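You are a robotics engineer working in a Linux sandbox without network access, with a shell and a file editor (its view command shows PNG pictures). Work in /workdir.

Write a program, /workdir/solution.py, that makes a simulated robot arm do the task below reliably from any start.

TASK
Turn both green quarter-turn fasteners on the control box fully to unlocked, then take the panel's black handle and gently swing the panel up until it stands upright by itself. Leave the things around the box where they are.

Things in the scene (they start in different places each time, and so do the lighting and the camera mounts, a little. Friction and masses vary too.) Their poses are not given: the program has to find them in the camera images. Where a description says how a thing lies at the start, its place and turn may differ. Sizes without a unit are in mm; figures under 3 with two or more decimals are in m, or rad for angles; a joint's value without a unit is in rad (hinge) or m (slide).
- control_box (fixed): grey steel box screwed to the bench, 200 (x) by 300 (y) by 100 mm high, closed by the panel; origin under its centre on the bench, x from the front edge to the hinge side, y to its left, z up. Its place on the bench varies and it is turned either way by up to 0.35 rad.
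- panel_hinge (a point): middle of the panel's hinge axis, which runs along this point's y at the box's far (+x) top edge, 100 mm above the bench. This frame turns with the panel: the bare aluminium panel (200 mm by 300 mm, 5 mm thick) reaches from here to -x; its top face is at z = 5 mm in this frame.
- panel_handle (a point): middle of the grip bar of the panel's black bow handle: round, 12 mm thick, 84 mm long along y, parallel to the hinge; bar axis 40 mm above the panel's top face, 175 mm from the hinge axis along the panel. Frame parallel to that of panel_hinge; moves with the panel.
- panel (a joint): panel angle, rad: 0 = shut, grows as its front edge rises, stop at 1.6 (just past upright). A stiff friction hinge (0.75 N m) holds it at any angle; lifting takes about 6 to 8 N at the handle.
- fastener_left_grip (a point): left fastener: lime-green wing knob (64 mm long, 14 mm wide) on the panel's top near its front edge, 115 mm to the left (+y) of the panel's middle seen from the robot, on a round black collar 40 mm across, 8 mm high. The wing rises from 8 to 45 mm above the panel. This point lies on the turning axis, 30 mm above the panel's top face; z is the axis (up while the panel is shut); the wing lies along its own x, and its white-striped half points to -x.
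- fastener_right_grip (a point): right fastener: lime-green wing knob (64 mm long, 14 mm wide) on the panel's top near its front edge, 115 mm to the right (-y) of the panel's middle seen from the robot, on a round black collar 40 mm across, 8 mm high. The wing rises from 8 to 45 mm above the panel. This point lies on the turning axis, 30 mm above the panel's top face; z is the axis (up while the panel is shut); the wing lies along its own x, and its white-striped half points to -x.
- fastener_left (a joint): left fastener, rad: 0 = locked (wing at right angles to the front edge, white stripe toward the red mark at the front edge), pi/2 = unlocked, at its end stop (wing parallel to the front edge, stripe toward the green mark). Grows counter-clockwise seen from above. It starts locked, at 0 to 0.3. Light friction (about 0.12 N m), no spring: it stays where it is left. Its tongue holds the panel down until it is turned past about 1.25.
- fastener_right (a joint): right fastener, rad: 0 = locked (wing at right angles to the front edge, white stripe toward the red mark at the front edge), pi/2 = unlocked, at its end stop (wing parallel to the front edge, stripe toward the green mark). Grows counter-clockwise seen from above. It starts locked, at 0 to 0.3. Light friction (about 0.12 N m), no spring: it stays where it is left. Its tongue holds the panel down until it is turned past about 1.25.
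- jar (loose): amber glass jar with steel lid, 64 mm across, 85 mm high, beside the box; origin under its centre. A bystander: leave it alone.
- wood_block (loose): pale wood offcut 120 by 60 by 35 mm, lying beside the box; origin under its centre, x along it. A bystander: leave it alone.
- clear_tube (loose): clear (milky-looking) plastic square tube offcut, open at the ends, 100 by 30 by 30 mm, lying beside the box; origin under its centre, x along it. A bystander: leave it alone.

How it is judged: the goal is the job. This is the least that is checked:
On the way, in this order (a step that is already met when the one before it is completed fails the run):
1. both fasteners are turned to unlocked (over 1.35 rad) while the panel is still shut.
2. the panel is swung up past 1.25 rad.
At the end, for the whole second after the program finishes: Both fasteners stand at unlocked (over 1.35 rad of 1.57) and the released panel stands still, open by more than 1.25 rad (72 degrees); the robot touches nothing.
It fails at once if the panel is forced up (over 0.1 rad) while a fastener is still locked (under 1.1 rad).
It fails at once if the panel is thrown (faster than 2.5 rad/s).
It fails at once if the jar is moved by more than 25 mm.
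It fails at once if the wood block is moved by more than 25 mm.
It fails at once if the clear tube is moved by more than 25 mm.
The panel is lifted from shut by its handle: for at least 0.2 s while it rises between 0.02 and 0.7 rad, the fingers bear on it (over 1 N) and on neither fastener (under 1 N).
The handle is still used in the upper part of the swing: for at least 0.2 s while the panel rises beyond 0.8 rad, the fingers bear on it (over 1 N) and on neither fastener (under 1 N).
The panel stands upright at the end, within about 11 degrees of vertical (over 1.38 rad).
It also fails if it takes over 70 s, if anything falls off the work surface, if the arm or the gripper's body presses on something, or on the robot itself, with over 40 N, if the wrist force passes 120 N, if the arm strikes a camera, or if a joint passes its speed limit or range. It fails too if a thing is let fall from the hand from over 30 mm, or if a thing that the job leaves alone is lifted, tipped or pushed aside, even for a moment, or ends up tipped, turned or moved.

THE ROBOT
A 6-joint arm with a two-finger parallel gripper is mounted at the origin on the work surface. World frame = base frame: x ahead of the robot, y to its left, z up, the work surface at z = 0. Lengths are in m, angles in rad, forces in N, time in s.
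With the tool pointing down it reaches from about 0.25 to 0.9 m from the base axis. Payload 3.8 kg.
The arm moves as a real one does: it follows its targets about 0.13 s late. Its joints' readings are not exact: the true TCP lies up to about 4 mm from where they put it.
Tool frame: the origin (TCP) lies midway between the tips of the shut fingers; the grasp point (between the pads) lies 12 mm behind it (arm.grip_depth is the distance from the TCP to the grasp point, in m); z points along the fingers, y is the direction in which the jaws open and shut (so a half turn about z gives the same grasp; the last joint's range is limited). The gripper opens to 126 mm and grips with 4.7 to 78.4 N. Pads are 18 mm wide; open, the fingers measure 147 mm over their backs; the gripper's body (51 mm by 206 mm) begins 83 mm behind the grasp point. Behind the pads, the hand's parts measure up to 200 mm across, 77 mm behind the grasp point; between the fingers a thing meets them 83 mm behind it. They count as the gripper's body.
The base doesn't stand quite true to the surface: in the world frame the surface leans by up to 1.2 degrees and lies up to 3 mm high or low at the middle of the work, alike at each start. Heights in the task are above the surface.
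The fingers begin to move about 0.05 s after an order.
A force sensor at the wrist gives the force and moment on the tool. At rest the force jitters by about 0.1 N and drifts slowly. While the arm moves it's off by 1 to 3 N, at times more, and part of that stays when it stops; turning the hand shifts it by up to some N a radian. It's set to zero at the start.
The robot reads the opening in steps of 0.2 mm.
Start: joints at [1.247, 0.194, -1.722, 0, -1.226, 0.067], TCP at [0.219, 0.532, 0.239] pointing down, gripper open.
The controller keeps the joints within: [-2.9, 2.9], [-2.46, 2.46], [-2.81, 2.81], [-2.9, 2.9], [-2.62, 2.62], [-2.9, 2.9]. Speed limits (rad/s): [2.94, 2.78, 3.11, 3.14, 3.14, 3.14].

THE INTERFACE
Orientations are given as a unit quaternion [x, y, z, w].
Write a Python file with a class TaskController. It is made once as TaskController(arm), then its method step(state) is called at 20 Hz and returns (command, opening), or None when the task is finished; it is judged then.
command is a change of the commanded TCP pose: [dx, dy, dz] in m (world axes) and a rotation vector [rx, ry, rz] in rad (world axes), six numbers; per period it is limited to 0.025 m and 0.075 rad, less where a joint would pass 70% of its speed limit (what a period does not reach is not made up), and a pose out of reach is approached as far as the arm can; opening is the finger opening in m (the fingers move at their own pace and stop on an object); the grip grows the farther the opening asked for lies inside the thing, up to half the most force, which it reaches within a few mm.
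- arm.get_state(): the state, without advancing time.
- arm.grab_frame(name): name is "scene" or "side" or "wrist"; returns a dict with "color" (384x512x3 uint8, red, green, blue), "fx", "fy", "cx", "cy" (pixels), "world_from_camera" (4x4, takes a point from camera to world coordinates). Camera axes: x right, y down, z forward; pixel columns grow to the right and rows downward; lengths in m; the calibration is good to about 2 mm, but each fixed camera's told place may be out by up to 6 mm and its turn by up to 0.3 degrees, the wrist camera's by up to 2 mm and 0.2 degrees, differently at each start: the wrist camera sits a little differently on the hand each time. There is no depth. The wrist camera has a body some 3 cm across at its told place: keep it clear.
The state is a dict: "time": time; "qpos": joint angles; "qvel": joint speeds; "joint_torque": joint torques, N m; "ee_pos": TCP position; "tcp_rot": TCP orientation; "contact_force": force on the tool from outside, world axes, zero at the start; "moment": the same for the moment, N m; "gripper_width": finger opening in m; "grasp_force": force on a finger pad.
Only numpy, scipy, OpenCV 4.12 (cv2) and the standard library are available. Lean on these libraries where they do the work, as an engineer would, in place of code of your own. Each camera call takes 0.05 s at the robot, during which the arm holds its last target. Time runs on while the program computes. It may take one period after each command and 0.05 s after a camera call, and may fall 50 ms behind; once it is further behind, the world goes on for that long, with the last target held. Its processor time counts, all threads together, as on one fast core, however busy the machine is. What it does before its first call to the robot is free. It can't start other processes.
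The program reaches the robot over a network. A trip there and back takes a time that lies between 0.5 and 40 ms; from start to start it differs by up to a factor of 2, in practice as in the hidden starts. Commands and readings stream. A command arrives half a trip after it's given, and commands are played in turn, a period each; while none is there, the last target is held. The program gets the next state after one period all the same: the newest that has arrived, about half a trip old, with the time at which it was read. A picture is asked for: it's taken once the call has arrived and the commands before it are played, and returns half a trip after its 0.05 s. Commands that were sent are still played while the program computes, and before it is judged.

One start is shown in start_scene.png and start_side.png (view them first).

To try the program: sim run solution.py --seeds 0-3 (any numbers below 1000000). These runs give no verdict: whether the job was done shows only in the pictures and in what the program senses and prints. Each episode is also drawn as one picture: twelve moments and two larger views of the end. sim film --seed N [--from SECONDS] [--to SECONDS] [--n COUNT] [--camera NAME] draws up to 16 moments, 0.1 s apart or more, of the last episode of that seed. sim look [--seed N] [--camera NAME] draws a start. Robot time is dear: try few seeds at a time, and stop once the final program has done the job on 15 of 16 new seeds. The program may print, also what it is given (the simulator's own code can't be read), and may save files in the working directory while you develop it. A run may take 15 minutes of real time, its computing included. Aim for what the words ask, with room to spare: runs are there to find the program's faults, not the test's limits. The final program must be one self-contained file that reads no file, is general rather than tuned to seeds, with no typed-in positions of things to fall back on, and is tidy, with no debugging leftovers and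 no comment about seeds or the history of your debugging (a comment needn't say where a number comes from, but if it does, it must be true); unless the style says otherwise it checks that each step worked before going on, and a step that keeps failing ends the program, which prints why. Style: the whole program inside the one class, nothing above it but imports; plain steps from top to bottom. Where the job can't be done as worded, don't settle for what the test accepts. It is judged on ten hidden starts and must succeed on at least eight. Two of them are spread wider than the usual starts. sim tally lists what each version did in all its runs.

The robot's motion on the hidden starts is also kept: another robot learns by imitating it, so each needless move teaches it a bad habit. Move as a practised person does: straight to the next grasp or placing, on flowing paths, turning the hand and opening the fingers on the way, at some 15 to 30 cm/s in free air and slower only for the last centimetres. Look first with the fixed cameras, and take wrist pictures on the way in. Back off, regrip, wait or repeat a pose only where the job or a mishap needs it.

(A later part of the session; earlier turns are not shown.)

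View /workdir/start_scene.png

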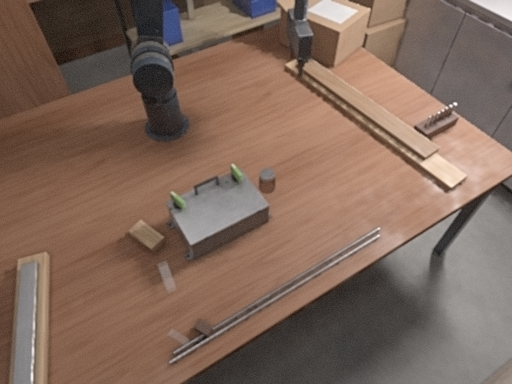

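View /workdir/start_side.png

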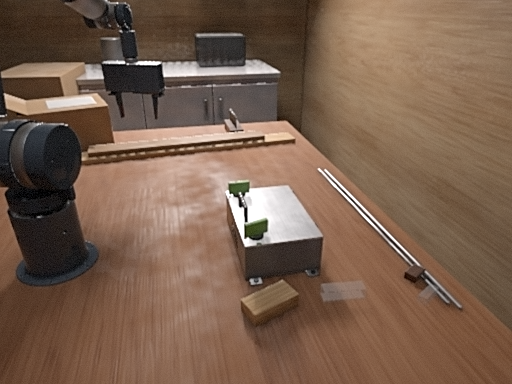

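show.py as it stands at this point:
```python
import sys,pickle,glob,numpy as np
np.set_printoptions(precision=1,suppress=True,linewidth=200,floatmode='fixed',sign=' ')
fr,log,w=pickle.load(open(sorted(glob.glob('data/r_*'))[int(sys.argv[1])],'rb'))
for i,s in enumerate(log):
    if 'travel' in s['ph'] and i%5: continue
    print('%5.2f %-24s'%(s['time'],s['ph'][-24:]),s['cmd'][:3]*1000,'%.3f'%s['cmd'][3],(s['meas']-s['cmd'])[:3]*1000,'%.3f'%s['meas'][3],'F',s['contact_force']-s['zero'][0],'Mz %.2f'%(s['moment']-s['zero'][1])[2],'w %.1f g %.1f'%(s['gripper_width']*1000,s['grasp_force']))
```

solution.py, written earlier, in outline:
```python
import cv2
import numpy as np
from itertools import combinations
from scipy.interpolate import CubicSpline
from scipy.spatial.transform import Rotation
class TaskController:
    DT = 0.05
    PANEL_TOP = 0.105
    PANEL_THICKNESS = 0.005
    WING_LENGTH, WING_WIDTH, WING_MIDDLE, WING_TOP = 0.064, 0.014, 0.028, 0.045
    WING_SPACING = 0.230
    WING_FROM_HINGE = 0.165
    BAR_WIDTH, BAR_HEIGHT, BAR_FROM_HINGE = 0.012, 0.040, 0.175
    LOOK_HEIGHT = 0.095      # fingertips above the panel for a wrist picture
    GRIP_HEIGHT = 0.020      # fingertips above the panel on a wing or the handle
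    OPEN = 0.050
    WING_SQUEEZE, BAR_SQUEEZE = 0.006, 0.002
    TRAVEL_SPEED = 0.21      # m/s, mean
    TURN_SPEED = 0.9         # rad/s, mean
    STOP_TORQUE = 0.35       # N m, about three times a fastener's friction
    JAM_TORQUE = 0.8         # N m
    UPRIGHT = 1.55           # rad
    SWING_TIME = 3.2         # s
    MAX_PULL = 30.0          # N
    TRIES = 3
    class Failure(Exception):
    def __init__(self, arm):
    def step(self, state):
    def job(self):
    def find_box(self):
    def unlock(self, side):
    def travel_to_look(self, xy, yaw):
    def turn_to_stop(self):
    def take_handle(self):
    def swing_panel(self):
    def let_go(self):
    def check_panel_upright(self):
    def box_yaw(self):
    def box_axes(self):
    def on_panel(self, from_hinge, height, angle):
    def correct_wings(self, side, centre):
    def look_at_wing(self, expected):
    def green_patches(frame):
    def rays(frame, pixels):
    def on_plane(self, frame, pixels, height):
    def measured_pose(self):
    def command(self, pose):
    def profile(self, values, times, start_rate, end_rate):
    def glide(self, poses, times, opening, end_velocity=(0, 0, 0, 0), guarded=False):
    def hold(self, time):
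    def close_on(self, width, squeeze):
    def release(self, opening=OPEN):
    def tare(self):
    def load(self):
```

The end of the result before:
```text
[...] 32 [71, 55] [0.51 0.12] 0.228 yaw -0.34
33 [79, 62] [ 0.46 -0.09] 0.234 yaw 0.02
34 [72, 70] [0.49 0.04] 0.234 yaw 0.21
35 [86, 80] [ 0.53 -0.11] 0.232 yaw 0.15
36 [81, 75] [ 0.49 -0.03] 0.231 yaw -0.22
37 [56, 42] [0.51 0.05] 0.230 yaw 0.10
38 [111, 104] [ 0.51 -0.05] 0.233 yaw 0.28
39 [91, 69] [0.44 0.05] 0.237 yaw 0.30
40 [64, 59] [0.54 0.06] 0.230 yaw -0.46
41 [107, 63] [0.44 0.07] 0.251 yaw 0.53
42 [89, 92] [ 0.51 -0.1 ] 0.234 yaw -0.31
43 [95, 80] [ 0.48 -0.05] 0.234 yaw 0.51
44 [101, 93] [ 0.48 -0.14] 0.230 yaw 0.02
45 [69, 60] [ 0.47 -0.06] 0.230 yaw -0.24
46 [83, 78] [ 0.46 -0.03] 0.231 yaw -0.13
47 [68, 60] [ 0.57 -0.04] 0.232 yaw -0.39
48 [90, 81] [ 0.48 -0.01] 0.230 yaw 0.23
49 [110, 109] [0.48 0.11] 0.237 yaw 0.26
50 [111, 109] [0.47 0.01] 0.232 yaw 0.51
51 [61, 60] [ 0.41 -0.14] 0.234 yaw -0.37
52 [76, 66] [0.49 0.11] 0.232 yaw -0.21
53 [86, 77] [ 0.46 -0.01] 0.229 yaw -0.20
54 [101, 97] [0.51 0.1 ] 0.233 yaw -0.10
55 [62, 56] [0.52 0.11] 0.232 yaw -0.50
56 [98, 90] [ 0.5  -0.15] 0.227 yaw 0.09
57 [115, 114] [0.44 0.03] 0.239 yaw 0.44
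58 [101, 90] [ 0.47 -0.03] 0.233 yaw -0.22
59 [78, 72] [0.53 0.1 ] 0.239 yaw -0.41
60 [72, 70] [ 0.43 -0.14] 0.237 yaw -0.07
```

```bash
cd /workdir; cat > stat.py <<'E'
import sys,pickle,glob,numpy as np,cv2
from solution import TaskController as C
N=int(sys.argv[1]); rows=[]
for p in sorted(glob.glob('data/r_*'))[-N:]:
    fr,log,w=pickle.load(open(p,'rb')); c=C(None); c.wings=w; out=[]
    W=[f for f in fr if f['name']=='wrist']; tiles=[]
    for f in W[:-1]:
        pa=c.green_patches(f); pa=min(pa[:2],key=lambda q:np.linalg.norm(q.mean(0)-[260,215])); r=cv2.minAreaRect((c.on_plane(f,pa,.15)*1000).astype(np.float32)); out.append('%.1fx%.1f(v%d)'%(*sorted(r[1]),pa[:,1].max()))
        im=f['color'].copy(); m=np.zeros(im.shape[:2],np.uint8); m[pa[:,1],pa[:,0]]=1; cv2.drawContours(im,cv2.findContours(m,0,1)[0],-1,(255,0,0),1); tiles.append(im[130:300,190:330])
    mx=lambda k:max([np.linalg.norm(s['contact_force']-s['zero'][0]) for s in log if k in s['ph']] or [0])
    ends=[(log[i]['meas'][3]-c.box_yaw(),-min((s['moment']-s['zero'][1])[2] for s in log[i:i+3])) for i in range(1,len(log)) if 'turn' in log[i-1]['ph'] and 'turn' not in log[i]['ph']]
    # final panel angle from the last wrist picture
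    f=W[-1]; pa=c.green_patches(f)[0]; u=pa.mean(0); eye=f['world_from_camera'][:3,3]; ray=c.rays(f,u[None])[0]; ex,ey,_=c.box_axes()
    A=np.arange(1,1.8,.005); e=[]
    for a in A:
        P=c.on_panel(.165,.0265,a)-eye; e.append(abs(P@ex/P[2]-ray@ex/ray[2]))
    sw=[s for s in log if 'swing' in s['ph']]
    print(out,'yaw %.2f sp %.1f'%(c.box_yaw(),1000*np.linalg.norm(w['left']-w['right'])),'stops',np.round(ends,2).tolist(),'F glide %.0f close %.0f turn %.0f swing %.0f out %.0f'%tuple(mx(k) for k in('unlock/glide','close','turn','swing','let_go/glide')),'minw %.1f zend %.1f'%(min(s['gripper_width'] for s in sw)*1000,sw[-1]['meas'][2]*1000) if sw else '','panel %.2f T %.1f'%(A[np.argmin(e)],log[-1]['time']))
    rows.append(np.hstack(tiles[:2]+[cv2.resize(x['color'],(227,170),interpolation=cv2.INTER_AREA) for x in fr[-3:]]))
if len(rows)%2: rows.append(0*rows[0])
cv2.imwrite('z.png',np.vstack([np.hstack(rows[i:i+2]) for i in range(0,len(rows),2)])[...,::-1])
E
mv stat.py stats_.py; cat solution.py devtail.py > dev.py; sim run dev.py --seeds 41,22,55,26; python3 stats_.py 5
```

View /workdir/z.png

```text
seed 41: ran (17.46 s)
  peaks (forces smoothed over 0.04 s; joint_speed as a share of its limit): {'wrist_N': 42.83, 'joint_speed': 0.4}
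  printed:
    look (array([0.4121, 0.1541]), array([ 11.6, -12.9]), np.float64(0.272))
    look (array([ 0.5225, -0.0464]), array([-6.5,  8.9]), np.float64(0.004))
    Done: both fasteners are unlocked and the panel stands upright.
    wings {'left': array([0.41083414, 0.15565909]), 'right': array([ 0.52059969, -0.04512251])} yaw 0.5002993634983938 sp 0.2288268444893817
    data/r_1799218662826000849.pkl
seed 22: ran (18.81 s)
  peaks (forces smoothed over 0.04 s; joint_speed as a share of its limit): {'wrist_N': 22.97, 'joint_speed': 0.39}
  printed:
    look (array([ 0.5072, -0.0124]), array([ 0.8, -2.1]), np.float64(0.131))
    look (array([ 0.424 , -0.2264]), array([-0.4,  3.4]), np.float64(0.031))
    Done: both fasteners are unlocked and the panel stands upright.
    wings {'left': array([ 0.5073643 , -0.01164255]), 'right': array([ 0.42398   , -0.22540479])} yaw -0.3719252006965965 sp 0.229449864282648
    data/r_1799218664567870653.pkl
seed 55: ran (17.71 s)
  peaks (forces smoothed over 0.04 s; joint_speed as a share of its limit): {'wrist_N': 36.06, 'joint_speed': 0.4}
  printed:
    look (array([0.5573, 0.2331]), array([-7.6,  5.5]), np.float64(0.17))
    look (array([0.4429, 0.0337]), array([2.1, 0.8]), np.float64(0.157))
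    Done: both fasteners are unlocked and the panel stands upright.
    wings {'left': array([0.55696522, 0.23364408]), 'right': array([0.44273243, 0.03574617])} yaw -0.5235092607261848 sp 0.22850101781186544
    data/r_1799218663198159734.pkl
seed 26: ran (18.51 s)
  peaks (forces smoothed over 0.04 s; joint_speed as a share of its limit): {'wrist_N': 21.62, 'joint_speed': 0.4}
  printed:
    look (array([ 0.5221, -0.0334]), array([-8., -2.]), np.float64(0.163))
    look (array([ 0.5586, -0.26  ]), array([-0.6, -1. ]), np.float64(0.251))
    Done: both fasteners are unlocked and the panel stands upright.
    wings {'left': array([ 0.52237708, -0.03293573]), 'right': array([ 0.55877086, -0.25992352])} yaw 0.15898058185790448 sp 0.2298868524367109
    data/r_1799218664316724512.pkl
seed 22 drawn, picture: /workdir/pics/film_8_22.png
seed 26 drawn, picture: /workdir/pics/film_8_26.png
seed 41 drawn, picture: /workdir/pics/film_8_41.png
seed 55 drawn, picture: /workdir/pics/film_8_55.png
4 run
['14.0x62.6(v235)', '14.0x62.3(v243)'] yaw -0.37 sp 229.7 stops [[1.59, 0.85], [1.6, 0.84]] F glide 1 close 19 turn 12 swing 20 out 1 minw 10.6 zend 254.7 panel 1.55 T 16.4
['14.7x65.8(v242)', '14.1x64.5(v239)'] yaw 0.50 sp 228.8 stops [[1.59, 0.7], [1.59, 0.82]] F glide 2 close 19 turn 44 swing 25 out 1 minw 10.6 zend 257.5 panel 1.54 T 15.9
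['14.0x64.3(v246)', '14.2x64.0(v238)'] yaw -0.52 sp 228.5 stops [[1.58, 0.73], [1.59, 0.83]] F glide 1 close 28 turn 37 swing 30 out 1 minw 10.6 zend 256.2 panel 1.54 T 16.2
['13.9x64.4(v250)', '13.9x64.0(v240)'] yaw 0.16 sp 229.9 stops [[1.59, 0.83], [1.58, 0.77]] F glide 2 close 8 turn 6 swing 22 out 2 minw 10.6 zend 253.4 panel 1.57 T 17.0
['14.0x62.5(v236)', '14.4x62.7(v242)'] yaw -0.37 sp 229.4 stops [[1.6, 0.88], [1.6, 0.99]] F glide 2 close 16 turn 15 swing 24 out 2 minw 10.6 zend 254.0 panel 1.56 T 17.3
```

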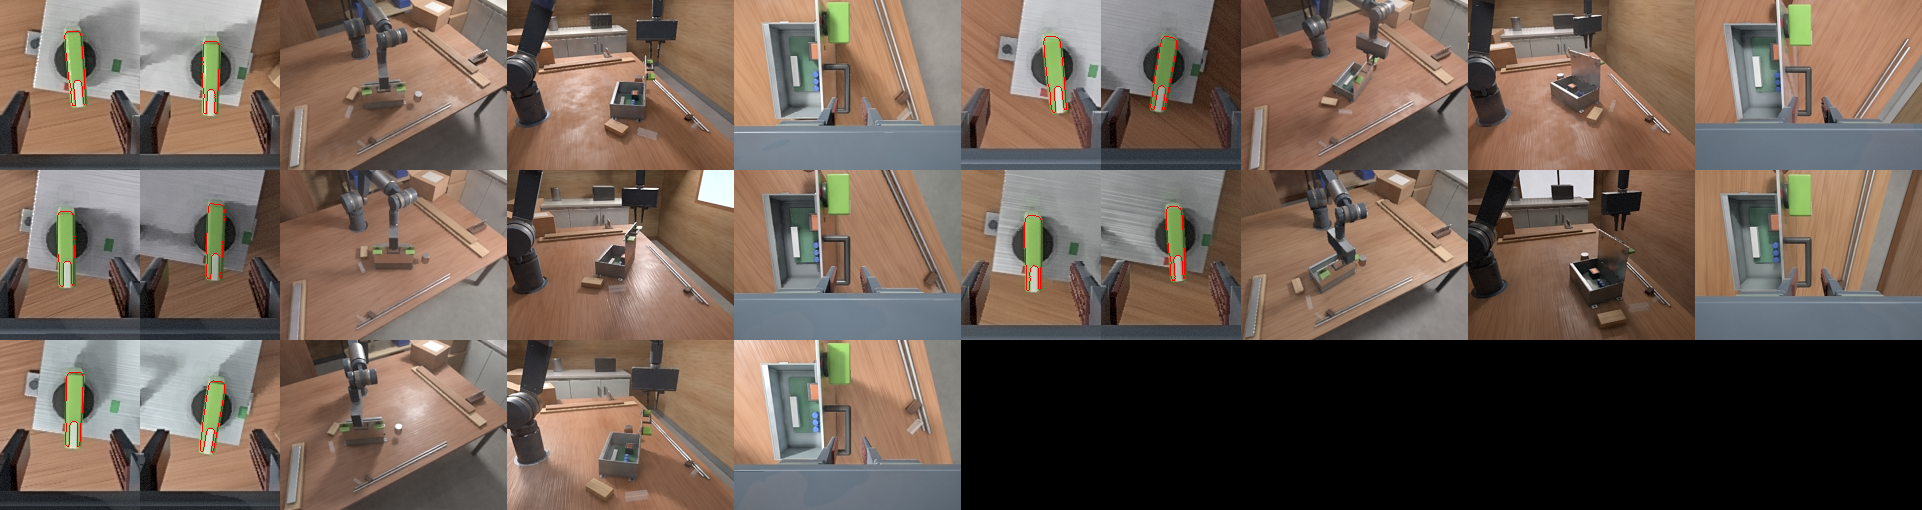

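```bash
cd /workdir; python3 show.py -4 | grep -E 'close|turn|swing' | awk 'NR<45 || (NR>45 && NR%2)' | cut -c1-6,20-200 | head -120; python3 show.py -3 | grep -E 'take_handle/close|swing' | head -45| cut -c1-6,20-200
```

```text
 2.95 on          [ 412.1  154.1  125.0] 0.781 [-0.6  0.9  3.6] 0.773 F [ 0.0  0.0  0.0] Mz 0.00 w 49.9 g 0.0
 3.00 on          [ 412.1  154.1  125.0] 0.781 [-0.4  0.7  2.0] 0.777 F [ 0.4 -0.5  0.5] Mz 0.02 w 49.9 g 0.0
 3.05 on          [ 412.1  154.1  125.0] 0.781 [-0.2  0.5  1.1] 0.779 F [ 0.1 -0.3  0.1] Mz 0.01 w 45.1 g 0.0
 3.10 on          [ 412.1  154.1  125.0] 0.781 [ 0.0  0.6  1.0] 0.780 F [-0.1 -0.1  0.4] Mz 0.00 w 36.1 g 0.0
 3.15 on          [ 412.1  154.1  125.0] 0.781 [ 0.2  0.7  1.0] 0.780 F [-0.1 -0.1  0.3] Mz 0.00 w 25.7 g 0.0
 3.20 on          [ 412.1  154.1  125.0] 0.781 [ 0.3  0.7  1.0] 0.781 F [ 0.1 -0.2  0.7] Mz 0.01 w 15.2 g 0.9
 3.25 on          [ 411.6  154.6  125.0] 0.781 [ 0.4  0.5  0.9] 0.781 F [-12.4  12.5   8.0] Mz 0.08 w 13.9 g 39.1
 3.30 o_stop      [ 411.2  155.0  125.0] 0.785 [ 0.9  0.0  0.9] 0.781 F [-12.6  12.2   6.9] Mz 0.08 w 13.9 g 39.1
 3.35 o_stop      [ 410.7  155.4  125.0] 0.797 [ 1.3 -0.4  0.9] 0.781 F [-12.5  12.2   7.2] Mz 0.08 w 13.9 g 39.1
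 3.40 o_stop      [ 410.3  155.9  125.0] 0.817 [ 1.7 -0.8  0.9] 0.781 F [-12.4  12.3   7.5] Mz 0.06 w 13.9 g 39.1
 3.45 o_stop      [ 410.0  156.4  125.0] 0.843 [ 2.1 -1.3  0.9] 0.785 F [-9.8 13.6 10.8] Mz -0.13 w 13.9 g 39.1
 3.50 o_stop      [ 409.6  156.9  125.0] 0.876 [ 2.4 -1.8  0.9] 0.794 F [-9.5 14.3 12.3] Mz -0.12 w 13.9 g 39.1
 3.55 o_stop      [ 409.3  157.4  125.0] 0.914 [ 2.7 -2.3  0.8] 0.810 F [-9.7 14.4 13.0] Mz -0.12 w 13.9 g 39.1
 3.60 o_stop      [ 409.0  157.7  125.0] 0.958 [ 2.9 -2.6  0.8] 0.833 F [-7.2 11.1 13.8] Mz -0.12 w 13.9 g 39.0
 3.65 o_stop      [ 409.0  157.8  125.0] 1.006 [ 2.9 -2.5  0.8] 0.863 F [-2.8  2.9 14.3] Mz -0.11 w 13.9 g 39.0
 3.70 o_stop      [ 409.0  157.7  125.0] 1.058 [ 2.8 -2.2  0.8] 0.898 F [ 0.8 -4.3 14.4] Mz -0.13 w 13.9 g 39.0
 3.75 o_stop      [ 409.1  157.5  125.0] 1.114 [ 2.6 -1.9  0.8] 0.938 F [ 2.9 -7.5 15.6] Mz -0.12 w 13.9 g 39.0
 3.80 o_stop      [ 409.1  157.3  125.0] 1.172 [ 2.6 -1.7  0.8] 0.983 F [ 2.0 -7.5 15.6] Mz -0.12 w 13.9 g 39.0
 3.85 o_stop      [ 409.2  157.1  125.0] 1.232 [ 2.5 -1.5  0.8] 1.033 F [ 1.3 -6.1 16.0] Mz -0.12 w 13.9 g 39.0
 3.90 o_stop      [ 409.2  156.9  125.0] 1.295 [ 2.5 -1.4  0.8] 1.087 F [ 0.9 -5.6 16.3] Mz -0.12 w 13.9 g 39.0
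 3.95 o_stop      [ 409.2  156.9  125.0] 1.358 [ 2.5 -1.3  0.8] 1.144 F [-0.9 -4.0 17.0] Mz -0.11 w 13.9 g 39.0
 4.00 o_stop      [ 409.2  156.8  125.0] 1.422 [ 2.5 -1.2  0.8] 1.203 F [-1.8 -3.5 18.9] Mz -0.13 w 13.9 g 39.0
 4.05 o_stop      [ 409.1  156.8  125.0] 1.486 [ 2.5 -1.2  0.8] 1.264 F [-2.8 -2.2 19.4] Mz -0.13 w 13.9 g 39.0
 4.10 o_stop      [ 409.0  156.7  125.0] 1.549 [ 2.5 -1.1  0.7] 1.327 F [-3.3 -1.5 20.9] Mz -0.12 w 13.9 g 39.0
 4.15 o_stop      [ 408.9  156.7  125.0] 1.611 [ 2.6 -1.1  0.7] 1.390 F [-4.6 -0.7 22.2] Mz -0.14 w 13.9 g 39.0
 4.20 o_stop      [ 408.8  156.7  125.0] 1.671 [ 2.7 -1.1  0.7] 1.453 F [-5.3 -0.1 23.5] Mz -0.13 w 13.9 g 39.0
 4.25 o_stop      [ 408.6  156.7  125.0] 1.729 [ 2.8 -1.1  0.7] 1.516 F [-6.3  0.6 25.2] Mz -0.12 w 13.9 g 39.0
 4.30 o_stop      [ 408.4  156.8  125.0] 1.784 [ 3.0 -1.2  0.7] 1.578 F [-6.6  1.6 26.5] Mz -0.13 w 13.9 g 39.0
 4.35 o_stop      [ 408.2  156.8  125.0] 1.836 [ 3.1 -1.3  0.7] 1.638 F [-7.0  2.4 28.1] Mz -0.13 w 13.9 g 39.0
 4.40 o_stop      [ 408.0  157.0  125.0] 1.883 [ 3.3 -1.4  0.6] 1.696 F [-8.0  3.7 29.4] Mz -0.14 w 13.9 g 39.0
 4.45 o_stop      [ 407.7  157.1  125.0] 1.926 [ 3.5 -1.5  0.6] 1.752 F [-8.5  3.6 30.8] Mz -0.12 w 13.9 g 39.0
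 4.50 o_stop      [ 407.5  157.2  125.0] 1.964 [ 3.7 -1.7  0.6] 1.804 F [-8.2  4.4 33.4] Mz -0.13 w 13.9 g 39.0
 4.55 o_stop      [ 407.3  157.3  125.0] 1.996 [ 3.9 -1.8  0.6] 1.852 F [-7.0  3.7 31.6] Mz -0.11 w 13.9 g 39.1
 4.60 o_stop      [ 407.3  157.3  125.0] 2.021 [ 3.8 -1.7  0.6] 1.896 F [-1.3 -0.1 26.2] Mz -0.12 w 13.9 g 39.0
 4.65 o_stop      [ 407.3  157.2  125.0] 2.040 [ 3.7 -1.6  0.7] 1.935 F [ 1.8 -3.9 23.5] Mz -0.10 w 13.9 g 39.0
 4.70 o_stop      [ 407.4  157.1  125.0] 2.055 [ 3.5 -1.4  0.7] 1.968 F [ 3.7 -5.5 23.9] Mz -0.12 w 13.9 g 39.0
 4.75 o_stop      [ 407.5  156.9  125.0] 2.070 [ 3.4 -1.3  0.7] 1.996 F [ 3.3 -5.4 24.6] Mz -0.11 w 13.9 g 39.0
 4.80 o_stop      [ 407.6  156.8  125.0] 2.085 [ 3.3 -1.1  0.7] 2.018 F [ 2.6 -5.6 24.4] Mz -0.10 w 13.9 g 39.0
 4.85 o_stop      [ 407.6  156.7  125.0] 2.100 [ 3.2 -1.0  0.7] 2.037 F [ 2.7 -4.8 24.1] Mz -0.11 w 13.9 g 39.0
 4.90 o_stop      [ 407.7  156.5  125.0] 2.115 [ 3.2 -0.9  0.7] 2.054 F [ 2.4 -5.1 24.6] Mz -0.11 w 13.9 g 39.0
 4.95 o_stop      [ 407.7  156.4  125.0] 2.130 [ 3.1 -0.7  0.7] 2.070 F [ 1.9 -5.7 25.0] Mz -0.12 w 13.9 g 39.0
 7.90 on          [522.5 -46.4 125.0] 0.515 [ 0.2 -0.3  3.8] 0.521 F [ 0.0  0.0  0.0] Mz 0.00 w 49.9 g 0.0
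 7.95 on          [522.5 -46.4 125.0] 0.515 [-0.1  0.3  2.1] 0.518 F [-0.0 -0.2  0.1] Mz -0.01 w 49.9 g 0.0
 8.00 on          [522.5 -46.4 125.0] 0.515 [-0.1  0.7  1.2] 0.516 F [-0.1 -0.2 -0.1] Mz -0.01 w 45.1 g 0.0
 8.15 on          [522.5 -46.4 125.0] 0.515 [ 0.3  0.9  1.0] 0.514 F [ 0.1 -0.4  0.3] Mz -0.01 w 15.2 g 0.3
 8.25 o_stop      [522.5 -46.5 125.0] 0.518 [ 0.5  0.6  1.1] 0.515 F [ 1.1 -2.2  1.2] Mz 0.05 w 13.9 g 39.1
 8.35 o_stop      [522.5 -46.5 125.0] 0.544 [ 0.5  0.7  1.1] 0.515 F [ 0.9 -2.2  0.8] Mz 0.03 w 13.9 g 39.1
 8.45 o_stop      [522.5 -46.5 125.0] 0.594 [ 0.5  0.7  1.1] 0.527 F [ 0.4 -1.4  0.4] Mz -0.14 w 13.9 g 39.1
 8.55 o_stop      [522.5 -46.5 125.0] 0.664 [ 0.4  0.7  1.1] 0.562 F [ 0.3  0.6  1.5] Mz -0.14 w 13.9 g 39.2
 8.65 o_stop      [522.5 -46.5 125.0] 0.752 [ 0.4  0.7  1.1] 0.618 F [-0.3  2.7  2.4] Mz -0.15 w 13.9 g 39.2
 8.75 o_stop      [522.4 -46.2 125.0] 0.853 [ 0.5  0.5  1.1] 0.692 F [-2.2  5.9  3.8] Mz -0.16 w 13.9 g 39.2
 8.85 o_stop      [522.2 -45.8 125.0] 0.966 [ 0.7  0.2  1.0] 0.784 F [-5.2  4.7  6.1] Mz -0.16 w 13.9 g 39.2
 8.95 o_stop      [521.8 -45.8 125.0] 1.086 [ 1.0  0.4  1.0] 0.888 F [-7.5  0.2  9.8] Mz -0.16 w 13.9 g 39.2
 9.05 o_stop      [521.3 -45.7 125.0] 1.212 [ 1.2  0.5  0.9] 1.002 F [-7.9  0.8 15.6] Mz -0.16 w 13.9 g 39.2
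 9.15 o_stop      [520.8 -45.6 125.0] 1.339 [ 1.6  0.5  0.8] 1.123 F [-9.2  1.6 22.1] Mz -0.16 w 13.9 g 39.2
 9.25 o_stop      [520.2 -45.5 125.0] 1.465 [ 2.0  0.4  0.8] 1.249 F [-10.3   1.8  29.0] Mz -0.16 w 13.9 g 39.2
 9.35 o_stop      [519.4 -45.5 125.0] 1.586 [ 2.6  0.5  0.7] 1.375 F [-11.2   0.3  36.1] Mz -0.17 w 13.9 g 39.2
 9.45 o_stop      [518.6 -45.5 125.0] 1.700 [ 3.1  0.5  0.6] 1.499 F [-11.8   0.1  42.2] Mz -0.16 w 13.9 g 39.2
 9.55 o_stop      [518.4 -45.4 125.0] 1.803 [ 3.0  0.5  0.7] 1.617 F [-2.2  0.2 31.3] Mz -0.15 w 13.9 g 39.1
 9.65 o_stop      [518.4 -45.4 125.0] 1.892 [ 2.7  0.5  0.8] 1.727 F [ 1.1 -1.0 27.7] Mz -0.14 w 13.9 g 39.1
 9.75 o_stop      [518.4 -45.5 125.0] 1.965 [ 2.6  0.5  0.7] 1.826 F [ 0.6 -2.8 28.5] Mz -0.14 w 13.9 g 39.1
 9.85 o_stop      [518.3 -45.7 125.0] 2.018 [ 2.5  0.7  0.7] 1.909 F [-2.5 -4.4 31.1] Mz -0.14 w 13.9 g 39.2
 9.95 o_stop      [518.1 -45.9 125.0] 2.051 [ 2.6  0.9  0.7] 1.976 F [-3.5 -4.7 32.7] Mz -0.14 w 13.9 g 39.1
10.05 o_stop      [518.1 -46.0 125.0] 2.081 [ 2.6  0.9  0.7] 2.023 F [-1.9 -3.4 30.6] Mz -0.13 w 13.9 g 39.2
10.15 o_stop      [518.0 -46.2 125.0] 2.111 [ 2.6  1.1  0.7] 2.058 F [-0.8 -4.4 29.8] Mz -0.14 w 13.9 g 39.2
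11.25 lose_on     [ 456.9   50.5  125.0] 2.071 [ 2.7 -4.4  0.8] 2.078 F [ 0.0  0.0  0.0] Mz 0.00 w 49.9 g 0.0
11.35 lose_on     [ 456.9   50.5  125.0] 2.071 [ 0.2  0.3  1.1] 2.076 F [ 0.2 -0.4 -0.0] Mz 0.01 w 45.1 g 0.0
11.45 lose_on     [ 456.9   50.5  125.0] 2.071 [ 0.1  1.0  1.2] 2.074 F [ 0.4 -0.4 -0.0] Mz -0.00 w 25.7 g 0.0
11.55 lose_on     [ 456.9   50.5  125.0] 2.071 [ 0.1  1.0  1.2] 2.073 F [ 0.4 -0.6 -0.0] Mz 0.00 w 12.1 g 0.0
11.65             [ 456.3   49.9  125.3] 2.071 [ 0.5  1.4  0.8] 2.073 F [-10.5  -8.2   7.4] Mz 0.03 w 10.6 g 23.1
11.75             [ 455.9   49.5  127.1] 2.071 [ 0.9  1.8 -1.0] 2.073 F [-8.4 -7.6 10.4] Mz 0.03 w 10.6 g 24.8
11.85             [ 456.5   49.6  130.1] 2.071 [ 0.2  1.7 -3.8] 2.073 F [ 0.9 -5.8 -7.9] Mz 0.04 w 10.6 g 24.8
11.95             [ 457.7   50.1  134.4] 2.071 [-0.6  1.3 -7.0] 2.073 F [-0.4 -2.7 -8.2] Mz 0.03 w 10.6 g 24.8
12.05             [ 460.1   51.4  139.5] 2.071 [ -2.5   0.2 -10.0] 2.073 F [ 11.4   6.3 -13.5] Mz 0.04 w 10.6 g 24.8
12.15             [ 463.0   53.8  145.5] 2.071 [ -4.3  -1.8 -11.8] 2.073 F [  7.3  19.5 -14.4] Mz 0.06 w 10.6 g 24.9
12.25             [ 466.2   56.6  152.4] 2.071 [ -6.0  -3.9 -13.5] 2.071 F [  3.6  15.3 -13.2] Mz 0.07 w 10.6 g 24.7
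12.35             [ 470.1   58.4  160.3] 2.071 [ -8.1  -4.6 -15.6] 2.069 F [ 4.2 -7.6 -9.4] Mz 0.05 w 10.6 g 24.6
12.45             [ 474.6   59.9  169.0] 2.071 [-10.2  -4.7 -17.1] 2.068 F [ -0.0 -14.5  -7.3] Mz 0.13 w 10.6 g 24.8
12.55             [ 479.5   62.1  178.1] 2.071 [-12.0  -5.5 -18.3] 2.068 F [-4.3 -6.9 -5.7] Mz 0.09 w 10.6 g 24.9
12.65             [ 485.1   65.2  187.4] 2.071 [-13.9  -6.7 -19.2] 2.068 F [-7.2 -3.7 -4.9] Mz 0.05 w 10.6 g 25.5
12.75             [ 491.5   68.6  196.8] 2.071 [-15.5  -7.7 -19.1] 2.068 F [-8.8 -5.3 -4.1] Mz 0.06 w 10.6 g 26.8
12.85             [ 498.7   72.6  206.0] 2.071 [-16.4  -8.4 -17.6] 2.068 F [-7.8 -2.6 -6.0] Mz 0.06 w 10.6 g 29.1
12.95             [ 506.8   77.3  214.4] 2.071 [-16.2  -8.9 -14.5] 2.069 F [ -4.0   3.5 -10.2] Mz 0.05 w 10.6 g 27.4
13.05             [ 515.7   82.2  222.4] 2.071 [-17.0  -9.4 -12.6] 2.069 F [-2.3 -2.9 -8.6] Mz 0.03 w 10.6 g 27.8
13.15             [ 525.0   86.9  230.3] 2.071 [-17.8  -9.5 -11.5] 2.069 F [-9.4 -9.9  1.8] Mz 0.03 w 10.6 g 27.7
13.25             [ 534.7   92.0  237.6] 2.071 [-18.5  -9.8 -10.8] 2.069 F [-11.6  -8.6   4.5] Mz 0.05 w 10.6 g 27.8
13.35             [ 544.8   97.6  243.9] 2.071 [-18.9 -10.3  -9.3] 2.069 F [-9.4 -4.8  2.1] Mz 0.04 w 10.6 g 29.0
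13.45             [ 555.2  103.3  248.9] 2.071 [-19.1 -10.5  -7.6] 2.069 F [-6.9 -4.4 -2.1] Mz 0.04 w 10.6 g 28.7
13.55             [ 565.7  109.0  252.9] 2.071 [-19.3 -10.6  -5.8] 2.069 F [-4.7 -4.1 -6.0] Mz 0.04 w 10.6 g 28.8
13.65             [ 576.2  114.7  255.9] 2.071 [-19.3 -10.6  -4.0] 2.069 F [-4.4 -3.5 -5.4] Mz 0.04 w 10.6 g 28.7
13.75             [ 586.5  120.3  258.1] 2.071 [-19.0 -10.5  -2.3] 2.069 F [-4.4 -3.1 -5.2] Mz 0.04 w 10.6 g 28.1
13.85             [ 596.3  125.6  259.5] 2.071 [-18.4 -10.2  -0.9] 2.069 F [-5.7 -3.7 -2.3] Mz 0.03 w 10.6 g 28.1
13.95             [ 605.6  130.7  260.2] 2.071 [-17.5  -9.7   0.5] 2.069 F [-7.4 -4.2 -1.5] Mz 0.04 w 10.6 g 27.9
14.05             [ 614.2  135.4  260.2] 2.071 [-16.4  -9.1   1.7] 2.070 F [-6.4 -3.3 -3.1] Mz 0.05 w 10.6 g 27.6
14.15             [ 622.1  139.7  259.8] 2.071 [-15.1  -8.4   2.7] 2.070 F [-5.7 -2.8 -1.2] Mz 0.04 w 10.6 g 27.7
14.25             [ 629.0  143.5  259.1] 2.071 [-13.6  -7.6   3.3] 2.070 F [-6.8 -2.6 -1.3] Mz 0.04 w 10.6 g 27.5
14.35             [ 635.1  146.8  258.2] 2.071 [-12.0  -6.7   3.8] 2.070 F [-6.6 -2.6 -1.4] Mz 0.05 w 10.6 g 27.4
14.45             [ 640.0  149.6  257.0] 2.071 [-10.2  -5.8   4.1] 2.070 F [-6.8 -2.9 -3.3] Mz 0.04 w 10.6 g 27.2
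14.55             [ 643.8  151.7  256.1] 2.071 [-8.2 -4.7  4.1] 2.070 F [-6.5 -2.9 -2.2] Mz 0.03 w 10.6 g 26.8
14.65             [ 646.4  153.1  255.4] 2.071 [-6.1 -3.5  3.8] 2.070 F [-6.0 -2.9 -0.8] Mz 0.02 w 10.6 g 26.9
14.75             [ 647.8  153.8  255.0] 2.071 [-3.9 -2.3  3.4] 2.070 F [-5.9 -2.3  0.1] Mz 0.04 w 10.6 g 26.7
14.85 old         [ 647.9  153.9  255.0] 2.071 [-1.7 -1.2  2.8] 2.070 F [-5.6 -2.1 -0.2] Mz 0.04 w 10.6 g 26.8
14.95 old         [ 647.9  153.9  255.0] 2.071 [-0.7 -0.6  2.5] 2.070 F [-5.6 -1.9 -0.2] Mz 0.03 w 10.6 g 26.7
11.50 lose_on     [ 491.2  139.7  125.0] 1.047 [-2.2 -3.7  0.7] 1.053 F [ 0.0  0.0  0.0] Mz 0.00 w 49.9 g 0.0
11.55 lose_on     [ 491.2  139.7  125.0] 1.047 [-0.6 -0.5  0.7] 1.052 F [-0.1  0.3 -0.1] Mz 0.01 w 49.9 g 0.0
11.60 lose_on     [ 491.2  139.7  125.0] 1.047 [ 0.2  1.1  0.7] 1.050 F [-0.1 -0.4 -0.2] Mz -0.00 w 45.1 g 0.0
11.65 lose_on     [ 491.2  139.7  125.0] 1.047 [ 0.3  1.6  0.7] 1.049 F [-0.5 -0.6 -0.1] Mz -0.00 w 36.1 g 0.0
11.70 lose_on     [ 491.2  139.7  125.0] 1.047 [ 0.0  1.5  0.7] 1.048 F [-0.8 -0.7  0.1] Mz 0.00 w 25.7 g 0.0
11.75 lose_on     [ 491.2  139.7  125.0] 1.047 [-0.1  1.4  0.7] 1.048 F [-0.8 -0.6  0.0] Mz 0.01 w 16.1 g 0.0
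11.80 lose_on     [ 491.7  139.3  125.0] 1.047 [-0.3  1.7  0.8] 1.048 F [ 15.4 -12.2  -8.5] Mz -0.01 w 12.1 g 9.3
11.85 lose_on     [ 492.5  138.8  125.0] 1.047 [-0.5  1.7  1.0] 1.049 F [ 20.6 -11.7 -14.2] Mz 0.02 w 10.9 g 11.9
11.90             [ 493.2  138.3  125.0] 1.047 [-1.1  2.2  1.2] 1.049 F [ 16.1 -12.8 -13.3] Mz 0.02 w 10.6 g 22.5
11.95             [ 493.9  137.7  125.4] 1.047 [-1.7  2.8  0.8] 1.049 F [ 13.7 -14.0 -12.9] Mz 0.02 w 10.6 g 24.6
12.00             [ 494.3  137.0  126.2] 1.047 [-2.1  3.5 -0.1] 1.049 F [  6.7 -15.4  -3.6] Mz 0.01 w 10.6 g 24.6
12.05             [ 494.8  136.4  127.4] 1.047 [-2.6  4.1 -1.3] 1.049 F [  4.0 -13.7  -2.8] Mz 0.02 w 10.6 g 24.6
12.10             [ 495.2  136.1  129.0] 1.047 [-3.0  4.3 -2.9] 1.050 F [-0.3 -2.0 -6.8] Mz 0.01 w 10.6 g 24.5
12.15             [ 495.7  136.0  131.1] 1.047 [-3.4  4.3 -4.7] 1.051 F [-3.2  7.2 -6.0] Mz 0.00 w 10.6 g 24.6
12.20             [ 496.1  136.1  133.5] 1.047 [-3.7  4.0 -6.4] 1.052 F [-6.8 14.4 -4.2] Mz -0.02 w 10.6 g 24.8
12.25             [ 496.7  136.0  136.1] 1.047 [-4.1  3.9 -8.2] 1.052 F [-6.0 12.7 -5.1] Mz -0.02 w 10.6 g 24.8
12.30             [ 497.4  135.9  139.1] 1.047 [ -4.6   3.8 -10.1] 1.052 F [-5.8 12.7 -5.2] Mz -0.03 w 10.6 g 24.8
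12.35             [ 498.4  135.7  142.3] 1.047 [ -5.3   3.9 -12.0] 1.052 F [-4.1 10.6 -5.8] Mz -0.03 w 10.6 g 24.8
12.40             [ 499.4  135.2  145.7] 1.047 [ -6.1   4.2 -14.1] 1.052 F [-3.6  8.3 -6.9] Mz -0.05 w 10.6 g 24.8
12.45             [ 500.7  134.6  149.3] 1.047 [ -6.9   4.5 -15.7] 1.052 F [-2.2  5.6 -7.8] Mz -0.04 w 10.6 g 24.8
12.50             [ 502.1  133.7  153.1] 1.047 [ -7.6   4.9 -16.8] 1.052 F [-1.1  3.0 -8.1] Mz -0.02 w 10.6 g 24.7
12.55             [ 503.7  132.8  157.1] 1.047 [ -8.3   5.3 -17.6] 1.052 F [-2.5  4.1 -9.0] Mz -0.03 w 10.6 g 24.7
12.60             [ 505.4  132.0  161.2] 1.047 [ -8.8   5.4 -18.0] 1.052 F [-4.3  6.8 -6.1] Mz -0.03 w 10.6 g 24.7
12.65             [ 507.3  131.0  165.6] 1.047 [ -9.3   5.6 -18.1] 1.052 F [-6.4  7.5 -5.5] Mz -0.04 w 10.6 g 24.7
12.70             [ 509.3  129.9  170.1] 1.047 [ -9.8   5.8 -18.3] 1.052 F [-7.6  7.4 -5.4] Mz -0.05 w 10.6 g 24.8
12.75             [ 511.6  128.7  174.6] 1.047 [-10.4   6.1 -18.6] 1.052 F [-7.3  6.4 -4.9] Mz -0.02 w 10.6 g 24.8
12.80             [ 514.0  127.3  179.3] 1.047 [-11.1   6.4 -19.0] 1.052 F [-7.3  5.4 -4.2] Mz -0.01 w 10.6 g 24.8
12.85             [ 516.6  125.8  183.9] 1.047 [-11.9   6.9 -19.4] 1.052 F [-7.9  5.3 -4.8] Mz -0.01 w 10.6 g 24.8
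12.90             [ 519.4  124.2  188.6] 1.047 [-12.7   7.3 -19.6] 1.052 F [-8.6  4.9 -4.0] Mz -0.01 w 10.6 g 24.8
12.95             [ 522.4  122.5  193.4] 1.047 [-13.4   7.7 -19.8] 1.052 F [-9.4  5.0 -2.8] Mz -0.01 w 10.6 g 25.0
13.00             [ 525.6  120.6  198.1] 1.047 [-14.2   8.1 -19.9] 1.052 F [-10.5   5.8  -2.9] Mz -0.03 w 10.6 g 25.5
13.05             [ 528.9  118.7  202.9] 1.047 [-14.9   8.6 -20.0] 1.052 F [-11.4   5.4  -1.9] Mz -0.02 w 10.6 g 26.0
13.10             [ 532.5  116.6  207.5] 1.047 [-15.6   9.0 -19.8] 1.052 F [-10.8   4.7  -3.2] Mz -0.02 w 10.6 g 26.9
13.15             [ 536.3  114.3  211.9] 1.047 [-16.3   9.5 -19.2] 1.052 F [-8.7  1.3 -5.4] Mz 0.01 w 10.6 g 27.9
13.20             [ 540.4  111.7  216.0] 1.047 [-16.8  10.1 -18.2] 1.052 F [ -4.4  -4.4 -10.9] Mz 0.01 w 10.6 g 28.1
13.25             [ 544.8  108.8  219.8] 1.047 [-17.1  10.7 -16.6] 1.051 F [ -0.2  -9.1 -16.9] Mz 0.04 w 10.6 g 28.6
13.30             [ 549.5  105.7  223.1] 1.047 [-17.3  11.4 -14.6] 1.050 F [  6.1 -15.8 -24.7] Mz -0.01 w 10.6 g 28.0
13.35             [ 554.3  102.7  226.4] 1.047 [-17.8  11.8 -13.0] 1.050 F [  3.8  -6.4 -18.5] Mz 0.04 w 10.6 g 29.3
13.40             [ 559.2   99.8  229.6] 1.047 [-18.3  12.1 -11.7] 1.050 F [  1.7  -2.9 -16.3] Mz 0.02 w 10.6 g 28.8
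13.45             [ 564.1   97.1  233.1] 1.047 [-18.7  12.3 -10.9] 1.050 F [-4.0  3.0 -6.5] Mz 0.02 w 10.6 g 28.7
13.50             [ 569.0   94.2  236.4] 1.047 [-18.8  12.4 -10.1] 1.051 F [-8.1  3.3 -2.4] Mz 0.01 w 10.6 g 27.9
13.55             [ 574.0   91.3  239.5] 1.047 [-18.8  12.4  -9.3] 1.051 F [-8.9  3.4 -1.6] Mz 0.01 w 10.6 g 26.7
13.60             [ 578.9   88.5  242.7] 1.047 [-18.8  12.4  -8.8] 1.051 F [-12.2   6.4   6.6] Mz 0.00 w 10.6 g 27.7
13.65             [ 583.9   85.5  245.5] 1.047 [-18.9  12.5  -8.1] 1.051 F [-9.2  2.5  2.2] Mz 0.01 w 10.6 g 27.6
13.70             [ 589.0   82.5  248.1] 1.047 [-19.0  12.7  -7.4] 1.050 F [-9.9  2.4  2.6] Mz 0.01 w 10.6 g 27.7
```

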